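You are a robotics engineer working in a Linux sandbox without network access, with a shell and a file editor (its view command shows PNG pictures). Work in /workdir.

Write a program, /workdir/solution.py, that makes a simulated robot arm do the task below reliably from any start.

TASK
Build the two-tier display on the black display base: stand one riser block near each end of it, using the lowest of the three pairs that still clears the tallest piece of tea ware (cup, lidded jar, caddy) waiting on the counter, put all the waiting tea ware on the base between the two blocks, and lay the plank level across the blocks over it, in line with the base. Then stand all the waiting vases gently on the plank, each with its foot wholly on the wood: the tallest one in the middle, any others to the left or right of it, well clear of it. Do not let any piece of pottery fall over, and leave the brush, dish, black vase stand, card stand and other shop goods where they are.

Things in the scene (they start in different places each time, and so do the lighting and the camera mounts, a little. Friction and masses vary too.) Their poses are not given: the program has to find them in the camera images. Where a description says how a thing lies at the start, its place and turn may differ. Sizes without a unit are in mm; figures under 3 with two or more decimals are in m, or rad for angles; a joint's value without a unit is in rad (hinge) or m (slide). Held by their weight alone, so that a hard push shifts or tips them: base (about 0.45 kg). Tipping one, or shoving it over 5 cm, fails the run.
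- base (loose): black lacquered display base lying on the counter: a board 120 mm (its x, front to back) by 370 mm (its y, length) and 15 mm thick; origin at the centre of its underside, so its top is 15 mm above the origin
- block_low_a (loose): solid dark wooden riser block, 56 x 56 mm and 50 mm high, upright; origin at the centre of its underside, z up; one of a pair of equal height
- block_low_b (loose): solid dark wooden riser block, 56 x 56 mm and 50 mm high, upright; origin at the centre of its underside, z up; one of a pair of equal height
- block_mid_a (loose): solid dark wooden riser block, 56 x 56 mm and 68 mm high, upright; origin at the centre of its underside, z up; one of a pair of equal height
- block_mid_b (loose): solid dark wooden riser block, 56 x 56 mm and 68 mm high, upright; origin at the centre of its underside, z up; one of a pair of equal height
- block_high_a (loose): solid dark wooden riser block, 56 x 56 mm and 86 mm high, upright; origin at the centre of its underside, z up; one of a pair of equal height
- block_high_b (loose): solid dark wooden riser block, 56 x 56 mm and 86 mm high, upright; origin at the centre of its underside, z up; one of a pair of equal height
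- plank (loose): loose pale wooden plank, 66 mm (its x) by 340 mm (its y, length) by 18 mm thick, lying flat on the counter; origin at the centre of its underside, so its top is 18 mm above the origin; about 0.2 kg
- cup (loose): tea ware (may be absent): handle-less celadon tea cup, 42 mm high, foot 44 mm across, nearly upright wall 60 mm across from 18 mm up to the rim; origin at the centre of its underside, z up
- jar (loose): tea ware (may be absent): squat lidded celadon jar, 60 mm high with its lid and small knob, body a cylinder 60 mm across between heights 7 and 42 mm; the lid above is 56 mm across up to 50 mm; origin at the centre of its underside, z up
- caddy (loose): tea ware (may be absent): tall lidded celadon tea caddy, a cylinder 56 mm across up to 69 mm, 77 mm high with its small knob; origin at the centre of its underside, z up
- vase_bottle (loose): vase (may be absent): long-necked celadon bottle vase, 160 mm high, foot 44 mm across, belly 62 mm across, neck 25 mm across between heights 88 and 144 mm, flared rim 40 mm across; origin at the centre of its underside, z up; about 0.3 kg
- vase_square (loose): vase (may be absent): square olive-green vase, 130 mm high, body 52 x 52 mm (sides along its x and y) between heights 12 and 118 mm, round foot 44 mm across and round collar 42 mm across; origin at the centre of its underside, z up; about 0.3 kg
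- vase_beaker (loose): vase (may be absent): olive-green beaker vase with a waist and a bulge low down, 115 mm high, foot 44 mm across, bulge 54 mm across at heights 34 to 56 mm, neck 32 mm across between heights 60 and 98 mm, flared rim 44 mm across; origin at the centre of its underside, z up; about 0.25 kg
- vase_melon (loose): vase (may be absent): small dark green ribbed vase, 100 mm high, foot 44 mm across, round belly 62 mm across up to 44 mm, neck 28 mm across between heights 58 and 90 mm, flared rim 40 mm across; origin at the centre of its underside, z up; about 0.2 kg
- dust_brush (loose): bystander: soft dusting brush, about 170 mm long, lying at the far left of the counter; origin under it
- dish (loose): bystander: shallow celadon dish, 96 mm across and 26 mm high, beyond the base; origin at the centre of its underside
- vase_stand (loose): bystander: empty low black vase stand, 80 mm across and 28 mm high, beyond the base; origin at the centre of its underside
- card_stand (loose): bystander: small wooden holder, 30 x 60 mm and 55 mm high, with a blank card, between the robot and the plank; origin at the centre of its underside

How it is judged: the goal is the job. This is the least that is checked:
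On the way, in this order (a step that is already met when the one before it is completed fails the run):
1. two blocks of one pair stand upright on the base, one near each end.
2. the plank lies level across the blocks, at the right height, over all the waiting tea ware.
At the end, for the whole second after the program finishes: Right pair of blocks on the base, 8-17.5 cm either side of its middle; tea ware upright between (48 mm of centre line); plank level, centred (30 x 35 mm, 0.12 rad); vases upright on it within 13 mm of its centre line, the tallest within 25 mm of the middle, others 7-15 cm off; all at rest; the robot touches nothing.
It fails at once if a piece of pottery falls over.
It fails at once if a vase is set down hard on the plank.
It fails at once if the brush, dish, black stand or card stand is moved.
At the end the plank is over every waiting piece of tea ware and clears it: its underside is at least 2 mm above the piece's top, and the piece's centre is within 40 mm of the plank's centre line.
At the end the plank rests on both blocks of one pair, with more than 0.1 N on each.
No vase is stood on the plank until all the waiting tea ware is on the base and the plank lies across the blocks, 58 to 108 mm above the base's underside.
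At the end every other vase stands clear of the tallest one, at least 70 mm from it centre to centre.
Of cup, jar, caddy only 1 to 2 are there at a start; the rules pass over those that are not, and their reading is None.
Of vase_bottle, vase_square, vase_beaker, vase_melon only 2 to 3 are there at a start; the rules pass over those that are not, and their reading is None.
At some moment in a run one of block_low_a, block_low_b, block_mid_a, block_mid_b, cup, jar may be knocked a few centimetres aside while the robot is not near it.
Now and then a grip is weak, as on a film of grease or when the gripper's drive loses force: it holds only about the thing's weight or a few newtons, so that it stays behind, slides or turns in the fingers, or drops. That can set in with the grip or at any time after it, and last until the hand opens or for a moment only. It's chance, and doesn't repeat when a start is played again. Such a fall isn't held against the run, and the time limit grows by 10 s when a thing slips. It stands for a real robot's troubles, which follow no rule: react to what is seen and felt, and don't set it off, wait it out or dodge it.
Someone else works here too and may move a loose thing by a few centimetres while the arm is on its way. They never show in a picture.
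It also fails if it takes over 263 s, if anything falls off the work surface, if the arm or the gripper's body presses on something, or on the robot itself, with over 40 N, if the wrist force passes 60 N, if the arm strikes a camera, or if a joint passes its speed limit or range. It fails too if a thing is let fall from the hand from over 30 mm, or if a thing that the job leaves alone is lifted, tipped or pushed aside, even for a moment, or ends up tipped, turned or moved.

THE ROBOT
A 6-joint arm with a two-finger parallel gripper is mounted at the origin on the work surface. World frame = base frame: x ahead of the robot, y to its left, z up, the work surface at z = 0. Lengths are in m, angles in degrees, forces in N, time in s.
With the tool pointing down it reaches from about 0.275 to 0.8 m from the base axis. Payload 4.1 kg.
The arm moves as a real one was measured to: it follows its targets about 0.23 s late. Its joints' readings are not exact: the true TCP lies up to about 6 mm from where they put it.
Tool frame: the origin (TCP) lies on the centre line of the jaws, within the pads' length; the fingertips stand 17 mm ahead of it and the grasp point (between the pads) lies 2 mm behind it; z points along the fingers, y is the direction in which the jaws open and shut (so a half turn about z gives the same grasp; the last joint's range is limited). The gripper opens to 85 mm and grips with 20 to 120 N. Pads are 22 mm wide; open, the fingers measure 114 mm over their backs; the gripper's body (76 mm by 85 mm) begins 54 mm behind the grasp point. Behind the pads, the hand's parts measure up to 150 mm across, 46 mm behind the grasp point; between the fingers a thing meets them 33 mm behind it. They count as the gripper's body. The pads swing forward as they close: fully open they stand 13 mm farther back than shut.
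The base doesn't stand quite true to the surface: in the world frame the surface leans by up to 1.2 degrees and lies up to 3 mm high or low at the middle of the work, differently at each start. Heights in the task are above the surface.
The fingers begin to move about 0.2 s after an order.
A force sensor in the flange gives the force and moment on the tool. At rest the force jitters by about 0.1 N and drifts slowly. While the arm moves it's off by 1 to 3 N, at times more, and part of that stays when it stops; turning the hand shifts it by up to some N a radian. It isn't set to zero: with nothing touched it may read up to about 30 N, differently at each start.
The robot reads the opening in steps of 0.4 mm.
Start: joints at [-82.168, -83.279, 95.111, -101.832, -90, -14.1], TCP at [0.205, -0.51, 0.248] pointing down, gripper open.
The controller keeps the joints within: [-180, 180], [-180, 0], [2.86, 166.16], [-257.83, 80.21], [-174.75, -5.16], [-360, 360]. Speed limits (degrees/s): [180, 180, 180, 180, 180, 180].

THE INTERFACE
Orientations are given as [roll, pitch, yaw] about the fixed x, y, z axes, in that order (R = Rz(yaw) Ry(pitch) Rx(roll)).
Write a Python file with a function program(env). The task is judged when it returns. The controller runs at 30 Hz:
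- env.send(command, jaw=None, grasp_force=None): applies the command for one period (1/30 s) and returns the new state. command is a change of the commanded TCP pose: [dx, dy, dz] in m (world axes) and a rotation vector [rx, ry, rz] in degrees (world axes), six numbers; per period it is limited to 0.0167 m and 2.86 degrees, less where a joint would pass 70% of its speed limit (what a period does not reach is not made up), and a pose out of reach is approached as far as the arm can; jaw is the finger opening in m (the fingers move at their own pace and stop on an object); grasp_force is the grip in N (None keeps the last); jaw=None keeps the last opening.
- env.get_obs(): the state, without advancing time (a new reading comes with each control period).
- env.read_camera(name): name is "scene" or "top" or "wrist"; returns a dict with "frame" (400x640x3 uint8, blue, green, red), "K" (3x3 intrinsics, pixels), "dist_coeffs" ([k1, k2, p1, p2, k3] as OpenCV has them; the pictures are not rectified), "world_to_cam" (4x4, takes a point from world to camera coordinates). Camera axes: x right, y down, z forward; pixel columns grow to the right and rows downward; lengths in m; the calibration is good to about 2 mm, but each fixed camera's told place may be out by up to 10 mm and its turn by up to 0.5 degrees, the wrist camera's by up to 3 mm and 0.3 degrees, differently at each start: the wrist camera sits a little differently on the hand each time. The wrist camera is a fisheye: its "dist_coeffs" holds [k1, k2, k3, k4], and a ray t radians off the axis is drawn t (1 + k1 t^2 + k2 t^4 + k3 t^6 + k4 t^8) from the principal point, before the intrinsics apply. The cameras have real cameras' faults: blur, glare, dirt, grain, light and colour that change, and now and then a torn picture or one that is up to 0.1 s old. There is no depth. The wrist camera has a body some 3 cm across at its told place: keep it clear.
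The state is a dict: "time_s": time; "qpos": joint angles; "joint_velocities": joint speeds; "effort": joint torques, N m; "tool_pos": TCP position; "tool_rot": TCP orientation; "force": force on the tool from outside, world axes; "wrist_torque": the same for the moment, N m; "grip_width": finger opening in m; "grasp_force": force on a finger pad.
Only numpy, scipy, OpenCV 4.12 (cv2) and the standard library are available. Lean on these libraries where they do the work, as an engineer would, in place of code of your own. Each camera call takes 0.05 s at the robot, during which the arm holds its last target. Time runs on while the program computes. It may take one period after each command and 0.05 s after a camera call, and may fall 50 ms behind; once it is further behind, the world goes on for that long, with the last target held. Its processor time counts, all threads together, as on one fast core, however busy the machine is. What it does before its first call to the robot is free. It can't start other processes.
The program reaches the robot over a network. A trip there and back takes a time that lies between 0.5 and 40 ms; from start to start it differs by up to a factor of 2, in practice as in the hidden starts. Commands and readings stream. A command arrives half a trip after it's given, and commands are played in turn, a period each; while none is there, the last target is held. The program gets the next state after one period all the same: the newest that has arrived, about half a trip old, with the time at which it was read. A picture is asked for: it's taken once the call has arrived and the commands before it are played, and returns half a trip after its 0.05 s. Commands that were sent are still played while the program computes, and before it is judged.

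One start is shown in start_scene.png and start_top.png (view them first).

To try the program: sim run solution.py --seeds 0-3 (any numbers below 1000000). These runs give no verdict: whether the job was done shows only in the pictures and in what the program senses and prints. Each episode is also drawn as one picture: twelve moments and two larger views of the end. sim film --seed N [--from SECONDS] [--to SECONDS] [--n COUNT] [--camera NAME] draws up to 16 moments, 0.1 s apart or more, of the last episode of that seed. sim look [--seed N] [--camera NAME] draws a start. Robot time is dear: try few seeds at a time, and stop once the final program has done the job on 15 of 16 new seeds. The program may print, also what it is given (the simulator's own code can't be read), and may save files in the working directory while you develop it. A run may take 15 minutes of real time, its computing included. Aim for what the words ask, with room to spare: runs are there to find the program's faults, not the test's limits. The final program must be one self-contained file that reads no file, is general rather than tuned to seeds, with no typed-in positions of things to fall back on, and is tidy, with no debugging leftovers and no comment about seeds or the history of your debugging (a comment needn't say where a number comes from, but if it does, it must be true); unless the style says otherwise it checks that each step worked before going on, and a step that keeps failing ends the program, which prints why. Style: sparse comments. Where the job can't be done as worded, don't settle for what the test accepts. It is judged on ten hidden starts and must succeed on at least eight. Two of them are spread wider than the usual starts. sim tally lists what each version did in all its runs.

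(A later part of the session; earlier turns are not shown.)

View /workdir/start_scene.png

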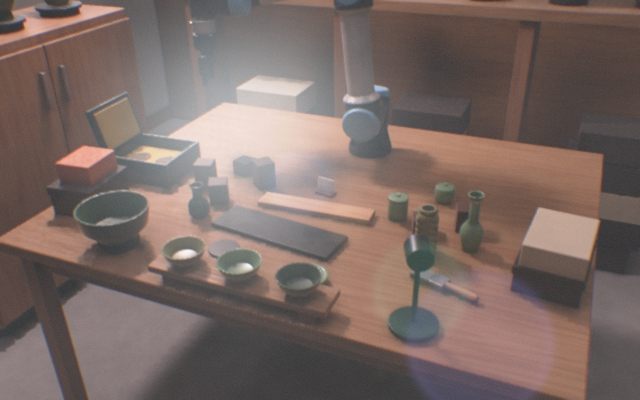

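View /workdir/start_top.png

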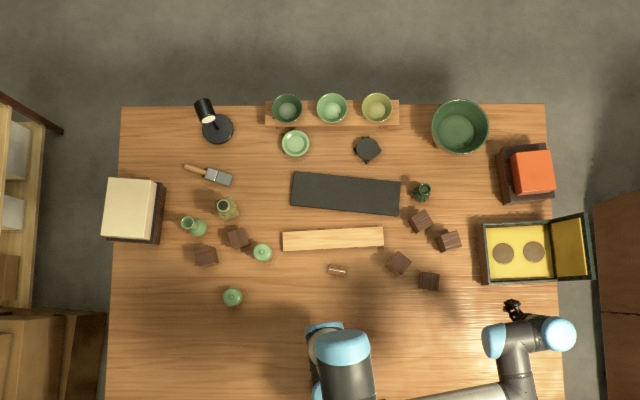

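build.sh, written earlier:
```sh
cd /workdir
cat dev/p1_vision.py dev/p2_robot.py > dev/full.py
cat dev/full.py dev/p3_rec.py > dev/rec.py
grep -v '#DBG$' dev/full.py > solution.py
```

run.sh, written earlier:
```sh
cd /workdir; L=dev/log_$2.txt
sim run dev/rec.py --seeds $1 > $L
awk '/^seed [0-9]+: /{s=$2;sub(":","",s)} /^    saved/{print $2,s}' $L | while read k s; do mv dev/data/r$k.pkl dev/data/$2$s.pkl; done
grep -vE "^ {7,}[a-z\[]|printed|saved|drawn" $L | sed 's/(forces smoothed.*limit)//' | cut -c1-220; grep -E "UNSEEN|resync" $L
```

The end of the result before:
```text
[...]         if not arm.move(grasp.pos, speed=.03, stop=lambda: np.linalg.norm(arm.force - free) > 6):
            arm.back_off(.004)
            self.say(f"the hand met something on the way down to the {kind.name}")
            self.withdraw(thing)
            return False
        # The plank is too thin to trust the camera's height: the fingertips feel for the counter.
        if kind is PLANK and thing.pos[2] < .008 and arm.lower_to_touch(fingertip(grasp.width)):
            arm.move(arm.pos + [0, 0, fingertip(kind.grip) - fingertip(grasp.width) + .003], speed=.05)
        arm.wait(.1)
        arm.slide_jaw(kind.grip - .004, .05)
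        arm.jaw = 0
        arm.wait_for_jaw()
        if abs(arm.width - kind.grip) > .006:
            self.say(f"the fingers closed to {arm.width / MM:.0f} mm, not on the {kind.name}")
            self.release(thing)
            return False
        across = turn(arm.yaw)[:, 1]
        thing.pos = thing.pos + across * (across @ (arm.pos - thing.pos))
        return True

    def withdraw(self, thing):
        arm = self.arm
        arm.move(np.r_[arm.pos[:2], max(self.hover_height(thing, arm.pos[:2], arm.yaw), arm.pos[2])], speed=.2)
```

```bash
cd /workdir && sh dev/build.sh; cat -n solution.py | sed -n 1,560p
```

```bash
cd /workdir && cat -n solution.py | sed -n 561,860p
```

```bash
cd /workdir && cat -n solution.py | sed -n '861,$p'; cat dev/ed.py dev/run.sh dev/build.sh
```

```text
     1	"""Builds the two-tier pottery display, finding everything with the wrist camera."""
     2	from bisect import bisect_left
     3	from collections import Counter
     4	from dataclasses import dataclass, replace
     5	from functools import partial
     6	
     7	import cv2
     8	import numpy as np
     9	from scipy import ndimage
    10	from scipy.spatial.transform import Rotation
    11	
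    12	cv2.setNumThreads(1)
    13	MM = 1e-3
    14	
    15	
    16	class Failure(Exception):
    17	    pass
    18	
    19	
    20	# ---------------------------------------------------------------- shapes
    21	
    22	# Directions in (brightness, green, warmth) in which a thing differs from what lies behind it.
    23	GREEN, BROWN, PALE, BLACK, WARM = (np.array(t, np.float32) for t in
    24	                                   ((0, 1, 0), (-.3, -3, -.2), (.6, 2.5, 0), (-.3, 0, -.6), (0, -3, .6)))
    25	
    26	
    27	class Kind:
    28	    """An upright box (size x, size y, from z, to z) and/or turned profile ((radius, z), ...), in mm."""
    29	
    30	    def __init__(self, name, role, tint, grip, depth, box=None, profile=None):
    31	        self.name, self.role, self.tint = name, role, tint
    32	        self.grip = grip * MM
    33	        self.box = self.rings = None
    34	        self.height = self.radius = 0
    35	        if box:
    36	            self.box = np.array([[-box[0] / 2, -box[1] / 2, box[2]], [box[0] / 2, box[1] / 2, box[3]]]) * MM
    37	            self.height, self.radius = self.box[1, 2], np.hypot(*self.box[1, :2])
    38	        if profile:
    39	            r, z = np.array(profile).T * MM
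    40	            levels = np.union1d(z, np.arange(z[0], z[-1], 4 * MM))
    41	            self.rings = np.interp(levels, z, r), levels
    42	            self.height, self.radius = max(self.height, z[-1]), max(self.radius, r.max())
    43	        self.grasp_height = self.height - depth * MM
    44	        self.period = None if not box else 90 if box[0] == box[1] else 180
    45	
    46	
    47	BLOCKS = [Kind(f"{name} block", "block", BROWN, 56, 16, box=(56, 56, 0, height))
    48	          for name, height in (("low", 50), ("mid", 68), ("high", 86))]
    49	POTTERY = [
    50	    Kind("cup", "tea", GREEN, 60, 13, profile=((21, 0), (25, 7), (28.5, 18), (30, 42))),
    51	    Kind("jar", "tea", GREEN, 60, 27, profile=((24, 0), (30, 7), (30, 42), (28, 47), (6, 53), (6, 60))),
    52	    Kind("caddy", "tea", GREEN, 56, 24, profile=((26, 0), (28, 3), (28, 67), (6, 71), (6, 77))),
    53	    Kind("bottle vase", "vase", GREEN, 36, 12,
    54	         profile=((22, 0), (27, 14), (31, 32), (31, 45), (26, 64), (16, 79), (12.5, 88), (12.5, 144), (20, 157), (20, 160))),
    55	    Kind("square vase", "vase", GREEN, 52, 28, box=(52, 52, 12, 118), profile=((21, 118), (21, 130))),
    56	    Kind("beaker vase", "vase", GREEN, 41, 12,
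    57	         profile=((22, 0), (18, 28), (27, 34), (27, 56), (16, 60), (16, 98), (22, 112), (22, 115))),
    58	    Kind("melon vase", "vase", GREEN, 36, 12,
    59	         profile=((22, 0), (29, 10), (31, 22), (30, 36), (26, 46), (14, 58), (14, 90), (20, 97), (20, 100))),
    60	]
    61	CUP, JAR = POTTERY[:2]
    62	DISH = Kind("dish", "bystander", GREEN, 0, 0, profile=((24, 0), (38, 12), (48, 24), (48, 26)))
    63	PLANK = Kind("plank", "plank", PALE, 66, 0, box=(66, 340, 0, 18))
    64	BASE = Kind("base", "base", BLACK, 120, 0, box=(120, 370, 0, 15))
    65	
    66	
    67	def turn(degrees):
    68	    c, s = np.cos(np.radians(degrees)), np.sin(np.radians(degrees))
    69	    return np.array([[c, -s, 0], [s, c, 0], [0, 0, 1]])
    70	
    71	
    72	def wrap(angle, period=360):
    73	    return (angle + period / 2) % period - period / 2
    74	
    75	
    76	def rigid(shift=(0, 0, 0), rotvec=(0, 0, 0)):
    77	    T = np.eye(4)
    78	    T[:3, :3], T[:3, 3] = Rotation.from_rotvec(rotvec).as_matrix(), shift
    79	    return T
    80	
    81	
    82	def apply(T, points):
    83	    return points @ T[:3, :3].T + T[:3, 3]
    84	
    85	
    86	def box_edges(box, eye):
    87	    """Points, tangents and outline flags of the edges that face the eye."""
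    88	    facing = np.array([eye < box[0], eye > box[1]])
    89	    points, tangents, outline = [], [], []
    90	    for axis, a, b in ((0, 1, 2), (1, 0, 2), (2, 0, 1)):
    91	        length = box[1, axis] - box[0, axis]
    92	        n = max(2, int(length / (.006 if length < .1 else .010)))
    93	        for i, j in ((0, 0), (0, 1), (1, 0), (1, 1)):
    94	            faces = int(facing[i, a]) + int(facing[j, b])
    95	            if faces and length > .03:
    96	                p = np.empty((n, 3))
    97	                p[:, axis] = np.linspace(box[0, axis] + .004, box[1, axis] - .004, n)
    98	                p[:, a], p[:, b] = box[i, a], box[j, b]
    99	                points.append(p)
   100	                tangents.append(np.tile(np.eye(3)[axis], (n, 1)))
   101	                outline.append(np.full(n, faces == 1))
   102	    points, tangents = np.vstack(points), np.vstack(tangents)
   103	    normals = np.cross(tangents, points - eye)
   104	    normals *= np.sign(np.sum(normals * (points - box.mean(0)), 1))[:, None]
   105	    return points, normals, np.concatenate(outline)
   106	
   107	
   108	def ring_edges(rings, eye, n=28):
   109	    """The outline of a turned body: the envelope of its rings as cast on z = 0 from the eye."""
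   110	    r, z = rings
   111	    reach = np.hypot(*eye[:2])
   112	    along = -eye[:2] / max(reach, 1e-9)
   113	    scale = eye[2] / np.maximum(eye[2] - z, .02)
   114	    centre, radius = reach * scale, r * scale
   115	    lo, hi = (centre - radius).min(), (centre + radius).max()
   116	    t = lo + (hi - lo) * (1 - np.cos(np.linspace(.01, np.pi - .01, 120))) / 2
   117	    half = radius ** 2 - (t[:, None] - centre) ** 2
   118	    ring = half.argmax(1)
   119	    arc = np.r_[0, np.cumsum(np.hypot(np.diff(t), np.diff(np.sqrt(np.maximum(half.max(1), 0)))))]
   120	    pick = np.searchsorted(arc, (np.arange(n) + .5) / n * arc[-1])
   121	    ring = ring[pick]
   122	    angle = np.arccos(np.clip((t[pick] - centre[ring]) / radius[ring], -1, 1))
   123	    angle, ring = np.r_[angle, -angle] + np.arctan2(along[1], along[0]), np.r_[ring, ring]
   124	    out = np.c_[np.cos(angle), np.sin(angle), np.zeros(2 * n)]
   125	    points = out * r[ring, None] + z[ring, None] * [0, 0, 1]
   126	    normals = np.cross(np.cross([0, 0, 1], out), eye - points)
   127	    return points, normals, np.ones(2 * n, bool)
   128	
   129	
   130	def hidden_by_box(box, eye, points):
   131	    ray = points - eye
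   132	    t = (box[:, None] - eye) / np.where(ray == 0, 1e-9, ray)
   133	    enter, leave = t.min(0).max(1), t.max(0).min(1)
   134	    return (enter < leave) & (enter < 1) & (leave > 0)
   135	
   136	
   137	def hidden_by_rings(rings, eye, points, margin):
   138	    r, z = rings
   139	    t = (z - eye[2]) / (points[:, 2:] - eye[2])
   140	    xy = eye[:2] + t[..., None] * (points[:, None, :2] - eye[:2])
   141	    return ((np.hypot(xy[..., 0], xy[..., 1]) < r + margin) & (t < 1)).any(1)
   142	
   143	
   144	@dataclass(eq=False)
   145	class Thing:
   146	    """Pose in the counter's frame: the centre of the underside, and yaw in degrees."""
   147	    kind: Kind
   148	    pos: np.ndarray
   149	    yaw: float = 0.
   150	    score: float = 0.
   151	
   152	    def local(self, points):
   153	        return (points - self.pos) @ turn(self.yaw)
   154	
   155	    def world(self, points):
   156	        return np.asarray(points) @ turn(self.yaw).T + self.pos
   157	
   158	    @property
   159	    def top(self):
   160	        return self.pos[2] + self.kind.height
   161	
   162	    @property
   163	    def tint(self):
   164	        return WARM if self.kind.role == "block" and self.pos[2] > .008 else self.kind.tint
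   165	
   166	    def edges(self, eye):
   167	        """Visible edge points, outward normals across the line of sight, and outline flags."""
   168	        k, eye = self.kind, self.local(eye)
   169	        if k.box is None:
   170	            points, normals, outline = ring_edges(k.rings, eye)
   171	        elif k.rings is None:
   172	            points, normals, outline = box_edges(k.box, eye)
   173	        else:
   174	            body, collar = box_edges(k.box, eye), ring_edges(k.rings, eye, 10)
   175	            keep = np.r_[body[2] & ~hidden_by_rings(k.rings, eye, body[0], 0),
   176	                         ~hidden_by_box(k.box, eye, 2 * collar[0] - eye)]
   177	            points, normals, outline = (np.concatenate(pair)[keep] for pair in zip(body, collar))
   178	        normals = normals / np.linalg.norm(normals, axis=1, keepdims=True)
   179	        return self.world(points), normals @ turn(self.yaw).T, outline
   180	
   181	    def hides(self, eye, points):
   182	        k, eye, points = self.kind, self.local(eye), self.local(points)
   183	        hidden = np.zeros(len(points), bool)
   184	        if k.box is not None:
   185	            hidden |= hidden_by_box(k.box + np.array([[-3, -3, 0], [3, 3, -2]]) * MM, eye, points)
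   186	        if k.rings is not None:
   187	            hidden |= hidden_by_rings(k.rings, eye, points, 3 * MM)
   188	        return hidden
   189	
   190	    def distance(self, points):
   191	        """Signed distance to the solid; a turned body counts as wide as anything above that level."""
   192	        k, p = self.kind, self.local(points)
   193	        d = np.full(p.shape[:-1], np.inf)
   194	        if k.box is not None:
   195	            q = np.abs(p - k.box.mean(0)) - (k.box[1] - k.box[0]) / 2
   196	            d = np.linalg.norm(np.maximum(q, 0), axis=-1) + np.minimum(q.max(-1), 0)
   197	        if k.rings is not None:
   198	            r, z = k.rings
   199	            side = np.hypot(p[..., 0], p[..., 1]) - np.interp(p[..., 2], z, np.maximum.accumulate(r[::-1])[::-1])
   200	            above = p[..., 2] - z[-1]
   201	            d = np.minimum(d, np.where(above > 0, np.hypot(np.maximum(side, 0), above), side))
   202	        return d
   203	
   204	
   205	# ---------------------------------------------------------------- pictures
   206	
   207	# Where the hand shows in the wrist picture.
   208	OPEN_HAND = np.array([(148, 400), (160, 350), (196, 278), (240, 274), (264, 241), (296, 241), (298, 305), (335, 312),
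   209	                      (415, 308), (440, 306), (416, 282), (418, 238), (452, 238), (482, 264), (520, 268), (584, 330),
   210	                      (592, 400)])
   211	FULL_HAND = np.array([(148, 400), (160, 350), (196, 270), (262, 212), (450, 212), (520, 262), (584, 330), (592, 400)])
   212	
   213	
   214	def sample(image, uv, border=cv2.BORDER_REPLICATE):
   215	    flat = uv.reshape(-1, 2).astype(np.float32)
   216	    padded = np.zeros((-(-len(flat) // 256) * 256 or 256, 2), np.float32)
   217	    padded[:len(flat)] = flat
   218	    values = cv2.remap(image, padded.reshape(-1, 256, 2), None, cv2.INTER_LINEAR, borderMode=border)
   219	    return values.reshape(len(padded), -1)[:len(flat)].reshape(uv.shape[:-1] + image.shape[2:])
   220	
   221	
   222	class View:
   223	    """One wrist picture as (brightness, green, warmth) channels, with the camera's pose."""
   224	
   225	    def __init__(self, shot, rig, hand=OPEN_HAND):
   226	        self.K, self.dist = np.asarray(shot["K"], float), np.asarray(shot["dist_coeffs"], float)
   227	        self.told, self.rig = np.asarray(shot["world_to_cam"], float), rig
   228	        self.nudge = np.eye(4)
   229	        image = cv2.GaussianBlur(shot["frame"].astype(np.float32), (0, 0), .9)
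   230	        image *= 120 / max(np.median(image[40:240:4, 120:520:4, 1]), 1)
   231	        b, g, r = cv2.split(np.log(image + 16))
   232	        self.colour = cv2.merge([(b + g + r) / 3, 5 * (g - (b + r) / 2), 1.2 * (r - b)])
   233	        self.colour -= np.median(self.colour[40:240:4, 120:520:4], (0, 1))
   234	        self.clear = np.zeros(image.shape[:2], np.float32)
   235	        self.clear[4:-4, 4:-4] = 1
   236	        cv2.fillPoly(self.clear, [hand], 0)
   237	
   238	    @property
   239	    def to_cam(self):
   240	        return self.nudge @ self.rig.mount @ self.told @ self.rig.counter
   241	
   242	    @property
   243	    def eye(self):
   244	        return np.linalg.inv(self.to_cam)[:3, 3]
   245	
   246	    def project(self, points):
   247	        p = apply(self.to_cam, points.reshape(-1, 3))
   248	        flat = p[:, :2] / np.maximum(p[:, 2:], 1e-3)
   249	        return cv2.fisheye.distortPoints(flat[None], self.K, self.dist).reshape(points.shape[:-1] + (2,))
   250	
   251	    def sees(self, uv):
   252	        central = np.hypot(uv[..., 0] - self.K[0, 2], uv[..., 1] - self.K[1, 2]) < 1.05 * self.K[0, 0]
   253	        return central & (sample(self.clear, uv, cv2.BORDER_CONSTANT) > .99)
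   254	
   255	    def trace(self, thing, others=()):
   256	        """The thing's edges in the picture, or None if too little of it shows."""
   257	        eye = self.eye
   258	        points, normals, outline = thing.edges(eye)
   259	        keep = self.sees(self.project(points))
   260	        for other in others:
   261	            if other is not thing and keep.any() and in_front(other, thing, eye):
   262	                keep[keep] = ~other.hides(eye, points[keep])
   263	        if keep.sum() < 8:
   264	            return None
   265	        T = self.to_cam
   266	        in_cam = apply(T, points[keep])
   267	        uv, jacobian = cv2.fisheye.projectPoints(in_cam[None], np.zeros(3), np.zeros(3), self.K, self.dist)
   268	        by_point = jacobian[:, 11:14].reshape(-1, 2, 3) @ T[:3, :3]
   269	        tangent = np.einsum("nij,nj->ni", by_point, np.cross(normals[keep], points[keep] - eye))
   270	        normal = tangent[:, ::-1] * [1, -1] / np.linalg.norm(tangent, axis=1, keepdims=True)
   271	        slope = np.einsum("ni,nij->nj", normal, by_point)
   272	        sign = np.sign(np.sum(slope * normals[keep], 1))[:, None]
   273	        return Trace(points[keep], uv[0], normal * sign, by_point, slope * sign, outline[keep], keep.mean())
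   274	
   275	    def contrast(self, uv, trace, tint, gap):
   276	        """How much each place looks like the traced edge, from about 0 to 1."""
   277	        step = sample(self.colour, uv - gap * trace.normal) - sample(self.colour, uv + gap * trace.normal)
   278	        size = np.sqrt(np.einsum("...i,...i", step, step))
   279	        plain, tinted = size / (size + .25), step @ tint
   280	        tinted = tinted / (np.abs(tinted) + .25)
   281	        return np.where(trace.outline, .35 * plain + .65 * tinted, .6 * plain)
   282	
   283	
   284	@dataclass
   285	class Trace:
   286	    points: np.ndarray
   287	    uv: np.ndarray
   288	    normal: np.ndarray
   289	    by_point: np.ndarray
   290	    slope: np.ndarray
   291	    outline: np.ndarray
   292	    share: float
   293	
   294	
   295	def in_front(other, thing, eye):
   296	    a, b = (t.pos + [0, 0, t.kind.height / 2] - eye for t in (other, thing))
   297	    spread = sum(np.hypot(t.kind.radius, t.kind.height / 2) / np.linalg.norm(v) for t, v in ((other, a), (thing, b)))
   298	    apart = np.arccos(np.clip(a @ b / np.linalg.norm(a) / np.linalg.norm(b), -1, 1))
   299	    return other.top > thing.pos[2] + .006 and apart < 1.2 * spread
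   300	
   301	
   302	class Rig:
   303	    """Corrections found by calibration: the camera's seat on the hand, and the counter's frame."""
   304	
   305	    def __init__(self):
   306	        self.mount, self.counter = np.eye(4), np.eye(4)
   307	
   308	
   309	# ---------------------------------------------------------------- fitting
   310	
   311	SIDES = np.array([np.cos(np.arange(8) * np.pi / 4), np.sin(np.arange(8) * np.pi / 4)])
   312	
   313	
   314	def support(thing, views, others=()):
   315	    """Edge evidence for the thing's pose; it counts for less if one side has none, or little of it shows."""
   316	    total = seen = 0
   317	    for view in views:
   318	        if trace := view.trace(thing, others):
   319	            contrast = view.contrast(trace.uv, trace, thing.tint, 1.5)
   320	            weight = np.maximum(trace.normal @ SIDES, 0) ** 2 * trace.outline[:, None]
   321	            sides = (contrast @ weight / (weight.sum(0) + 1e-9))[weight.sum(0) > 3]
   322	            total += trace.share * (.6 * contrast.mean() + .4 * sides.min(initial=contrast.mean()))
   323	            seen += trace.share
   324	    return total / max(seen, .3 if thing.kind.period == 180 else .55)
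   325	
   326	
   327	def search(kind, pos, yaws, views, reach, step, others=(), allowed=None):
   328	    """The best pose on a grid around pos."""
   329	    ticks = np.arange(-round(reach / step), round(reach / step) + 1) * step
   330	    shifts = np.stack(np.meshgrid(ticks, ticks, [0.]), -1).reshape(-1, 3)
   331	    if allowed:
   332	        shifts = shifts[allowed(pos + shifts)]
   333	    best = Thing(kind, pos.copy(), yaws[0], -1)
   334	    for yaw in yaws if len(shifts) else ():
   335	        thing, total, seen = Thing(kind, pos, yaw), np.zeros(len(shifts)), np.zeros(len(shifts))
   336	        for view in views:
   337	            trace = view.trace(thing, others)
   338	            if trace:
   339	                uv = trace.uv + (trace.by_point @ shifts.T).transpose(2, 0, 1)
   340	                gap = max(2., .7 * step * np.linalg.norm(trace.slope, axis=1).mean())
   341	                shows = view.sees(uv) * trace.share
   342	                total += (view.contrast(uv, trace, thing.tint, gap) * shows).mean(1)
   343	                seen += shows.mean(1)
   344	        score = total / np.maximum(seen, max(.3, .7 * seen.max()))
   345	        if score.max() > best.score:
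   346	            best = Thing(kind, pos + shifts[score.argmax()], yaw, score.max())
   347	    return best
   348	
   349	
   350	def match(view, trace, tint, reach):
   351	    """Each edge point's offset along its normal to the edge in the picture, and a weight."""
   352	    offsets = np.arange(-reach, reach + .1, .5)
   353	    uv = trace.uv + offsets[:, None, None] * trace.normal
   354	    strength = view.contrast(uv, trace, tint, 1.)
   355	    index = (strength * (1 - .3 * (offsets[:, None] / reach) ** 2)).argmax(0).clip(1, len(offsets) - 2)
   356	    before, peak, after = (strength[index + i, np.arange(len(index))] for i in (-1, 0, 1))
   357	    fine = np.clip((after - before) / 2 / np.maximum(2 * peak - before - after, 1e-4), -1, 1)
   358	    return offsets[index] + .5 * fine, np.clip(peak / .4, 0, 1) ** 2
   359	
   360	
   361	def pose_columns(thing, trace):
   362	    return np.c_[trace.slope[:, :2], np.cross(trace.points - thing.pos, trace.slope)[:, 2]]
   363	
   364	
   365	def pose_prior(thing):
   366	    return np.array([.02, .02, .2 if thing.kind.period else 1e-5])
   367	
   368	
   369	def nudge_pose(thing, step):
   370	    thing.pos, thing.yaw = thing.pos + [*step[:2], 0], thing.yaw + np.degrees(step[2])
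   371	
   372	
   373	def robust_solve(A, b, weight, prior, drift, scale):
   374	    """Least squares with a Cauchy loss; prior holds each unknown's spread, drift its distance from its mean."""
   375	    x = np.zeros(A.shape[1])
   376	    for spread in (3 * scale, 1.5 * scale, scale):
   377	        w = .15 * weight / (1 + ((b - A @ x) / spread) ** 2)
   378	        x = np.linalg.solve((A.T * w) @ A + np.diag(prior ** -2.), (A.T * w) @ b - drift / prior ** 2)
   379	    return x
   380	
   381	
   382	def refine(thing, views, others=(), reaches=(5, 3, 2)):
   383	    prior = pose_prior(thing)
   384	    for reach in reaches:
   385	        rows = [(pose_columns(thing, trace), *match(view, trace, thing.tint, reach))
   386	                for view in views if (trace := view.trace(thing, others))]
   387	        if rows:
   388	            A, b, weight = (np.concatenate(part) for part in zip(*rows))
   389	            x = robust_solve(A, b, weight, prior, 0, reach / 3)
   390	            nudge_pose(thing, x)
   391	    thing.score = support(thing, views, others)
   392	    return thing
   393	
   394	
   395	def calibrate(things, views, rig, reaches):
   396	    """Bundle adjustment of the camera's seat, the counter's plane, each view and every thing."""
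   397	    first_view, first_thing = 12, 12 + 6 * len(views)
   398	    prior = np.concatenate([[.002] * 3, [.004] * 3, [1e-6, 1e-6, .005, .015, .015, 1e-6]]
   399	                           + [[.0004] * 3 + [.001] * 3] * len(views)
   400	                           + [pose_prior(t) for t in things])
   401	    total = np.zeros(len(prior))
   402	    for reach in reaches:
   403	        rows = []
   404	        for i, view in enumerate(views):
   405	            T = view.to_cam
   406	            for j, thing in enumerate(things):
   407	                if trace := view.trace(thing, things):
   408	                    A = np.zeros((len(trace.uv), len(prior)))
   409	                    slope = trace.slope @ T[:3, :3].T
   410	                    A[:, :6] = np.c_[slope, np.cross(apply(T, trace.points), slope)]
   411	                    A[:, 6:12] = np.c_[trace.slope, np.cross(trace.points, trace.slope)]
   412	                    A[:, first_view + 6 * i:][:, :6] = A[:, :6]
   413	                    A[:, first_thing + 3 * j:][:, :3] = pose_columns(thing, trace)
   414	                    rows.append((A, *match(view, trace, thing.tint, reach)))
   415	        A, b, weight = (np.concatenate(part) for part in zip(*rows))
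   416	        x = robust_solve(A, b, weight, prior, total, reach / 3)
   417	        total[:first_thing] += x[:first_thing]
   418	        rig.mount, rig.counter = rigid(x[:3], x[3:6]) @ rig.mount, rig.counter @ rigid(x[6:9], x[9:12])
   419	        for view, d in zip(views, x[first_view:first_thing].reshape(-1, 6)):
   420	            view.nudge = rigid(d[:3], d[3:]) @ view.nudge
   421	        for thing, d in zip(things, x[first_thing:].reshape(-1, 3)):
   422	            nudge_pose(thing, d)
   423	
   424	
   425	# ---------------------------------------------------------------- finding things
   426	
   427	CELL = .005
   428	GRID = np.stack(np.meshgrid(np.arange(.15, .85, CELL), np.arange(-.68, .68, CELL), indexing="ij"), -1)
   429	
   430	
   431	def overhead(views, z):
   432	    """Every view's colours on the level z, as (view, x, y, channel); nan where it does not show."""
   433	    points = np.dstack([GRID, np.full(GRID.shape[:2], z)])
   434	    layers = []
   435	    for view in views:
   436	        uv = view.project(points)
   437	        layers.append(np.where(view.sees(uv)[..., None], sample(view.colour, uv), np.nan))
   438	    return np.array(layers)
   439	
   440	
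   441	def agreed(values, share):
   442	    """The value that all but the given share of the views reach; 0 where fewer than two see it."""
   443	    count = np.isfinite(values).sum(0)
   444	    index = (share * np.maximum(count - 1, 0) + .25).astype(int)
   445	    return np.where(count >= 2, np.take_along_axis(np.sort(values, 0), index[None], 0)[0], 0).astype(np.float32)
   446	
   447	
   448	def cell(pos):
   449	    return tuple(((pos[:2] - GRID[0, 0]) / CELL).round().astype(int))
   450	
   451	
   452	def peaks(heat, floor, limit):
   453	    radius = np.hypot(GRID[..., 0], GRID[..., 1])
   454	    found = (heat == ndimage.maximum_filter(heat, 9)) & (heat > floor) & (radius > .25) & (radius < .82)
   455	    return [np.r_[xy, 0] for xy in GRID[found][np.argsort(-heat[found])][:limit]]
   456	
   457	
   458	def best_views(pos, views, count):
   459	    around = pos + [[.025, 0, .05], [-.025, 0, .05], [0, .025, .05], [0, -.025, .05]]
   460	    views = [v for v in views if v.sees(v.project(around)).sum() >= 3]
   461	    return sorted(views, key=lambda v: np.linalg.norm(v.eye - pos))[:count]
   462	
   463	
   464	def find_board(kind, heat, views):
   465	    """The base or plank: of the turned rectangles that stand out from their surround, the one whose edges fit best."""
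   466	    nx, ny = ((kind.box[1, :2] - kind.box[0, :2]) / CELL).round().astype(int)
   467	    core = np.zeros((101, 101), np.float32)
   468	    core[50 - nx // 2:51 + nx // 2, 50 - ny // 2:51 + ny // 2] = 1
   469	    rim = cv2.dilate(core, np.ones((9, 9))) - core
   470	    kernel, yaws = core / core.sum() - rim / rim.sum(), np.arange(-45, 46, 3)
   471	    response = np.array([cv2.filter2D(heat, -1, cv2.warpAffine(kernel, cv2.getRotationMatrix2D((50, 50), int(yaw), 1),
   472	                                                               kernel.shape), borderType=cv2.BORDER_CONSTANT)
   473	                         for yaw in yaws])
   474	    fits = []
   475	    for pos in peaks(response.max(0), 0, 3):
   476	        yaw, near = yaws[response[(slice(None), *cell(pos))].argmax()], best_views(pos, views, 4)
   477	        fits.append(refine(search(kind, pos, yaw + np.arange(-3, 4, 1.5), near, .016, .004), near))
   478	    return max(fits, key=lambda t: t.score)
   479	
   480	
   481	def open_topped(cup, views):
   482	    """Cup and jar have nearly the same outline, but the cup's rim is brighter than what lies inside it."""
   483	    angle = np.arange(24) * np.pi / 12
   484	    circle = np.c_[np.cos(angle), np.sin(angle), np.zeros(24)]
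   485	    rim = np.array([circle * .028, circle * .022]) + cup.pos + [0, 0, cup.kind.height]
   486	    return np.median([np.median(np.subtract(*sample(v.colour, v.project(rim))[..., 0])) for v in views]) > .03
   487	
   488	
   489	def brown_topped(block, views):
   490	    ticks = [-.018, 0, .018]
   491	    top = block.world(np.stack(np.meshgrid(ticks, ticks, [block.kind.height]), -1).reshape(-1, 3))
   492	    _, green, warmth = np.median([np.median(sample(v.colour, v.project(top)), 0) for v in views], 0)
   493	    return green < -.05 and warmth > -.45
   494	
   495	
   496	def identify(kinds, pos, views, others):
   497	    """The kinds that may stand near pos, each in its best pose."""
   498	    views, fits = best_views(pos, views, 5), {}
   499	    if len(views) < 2:
   500	        return []
   501	
   502	    def fit(kind, start, yaws, reach, step):
   503	        thing = refine(search(kind, start, yaws if kind.period else [0.], views[:4], reach, step, others), views, others)
   504	        if kind not in fits or thing.score > fits[kind].score:
   505	            fits[kind] = thing
   506	
   507	    for kind in kinds:
   508	        fit(kind, pos, np.arange(0, 90, 10.), .025, .005)
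   509	    best = max(fits.values(), key=lambda t: t.score)
   510	    if best.kind in BLOCKS and best.score > .12:
   511	        for kind in kinds:
   512	            fit(kind, best.pos, best.yaw + np.arange(-12, 13, 6.), .012, .003)
   513	        return [t for t in fits.values() if brown_topped(t, views)]
   514	    if best.kind in (CUP, JAR):
   515	        return [fits[CUP if open_topped(fits[CUP], views[:4]) else JAR]]
   516	    return [best]
   517	
   518	
   519	def disc(radius):
   520	    return cv2.getStructuringElement(cv2.MORPH_ELLIPSE, (2 * round(radius / CELL) + 1,) * 2)
   521	
   522	
   523	def on_grid(image, points):
   524	    return sample(image, (points[..., 1::-1] - GRID[0, 0, ::-1]) / CELL)
   525	
   526	
   527	def not_counter(level):
   528	    bright, green, warmth = np.moveaxis(level, -1, 0)
   529	    odd = np.maximum.reduce([np.abs(green) / .35, -warmth / .3, -bright / .8, bright / .5])
   530	    return ndimage.binary_fill_holes(agreed(odd, .15) > .8).astype(np.uint8)
   531	
   532	
   533	def sightings(level, tint, known, dissent=.25):
   534	    """Places where something of that tint may stand, apart from the known things."""
   535	    clip, floor = (1, .15) if tint is GREEN else (.5, .03)
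   536	    heat = agreed(level @ tint, dissent).clip(-.1, clip)
   537	    heat = cv2.GaussianBlur(heat, (0, 0), 2.5) - cv2.GaussianBlur(heat, (0, 0), 10)
   538	    return peaks(heat * vacant(np.dstack([GRID, np.zeros(heat.shape)]), known, .005), floor, 14)
   539	
   540	
   541	def vacant(places, things, margin=.015):
   542	    return np.all([t.distance(places + [0, 0, .02]) > margin for t in things], 0)
   543	
   544	
   545	def find_standing(views, known):
   546	    """Pottery and blocks on the counter."""
   547	    level, things = overhead(views, .03), list(known)
   548	    bulky = cv2.morphologyEx(not_counter(level), cv2.MORPH_OPEN, disc(.065))
   549	    # The second pass is for pottery that was moved between one view and the next.
   550	    for kinds, least, dissent in ((POTTERY + [DISH], .29, .25), (POTTERY + [DISH], .29, .6), (BLOCKS, .18, .25)):
   551	        fits = [t for pos in sightings(level, kinds[0].tint, things, dissent) if not bulky[cell(pos)]
   552	                for t in identify(kinds, pos, views, things)]
   553	        for thing in sorted(fits, key=lambda t: -t.score):
   554	            missing = sum(t.kind is thing.kind for t in things) < (2 if thing.kind in BLOCKS else 1)
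   555	            if thing.score > least and missing and vacant(thing.pos, things, .022):
   556	                things.append(thing)
   557	    return things
   558	
   559	
   560	def find_things(views, rig):
```

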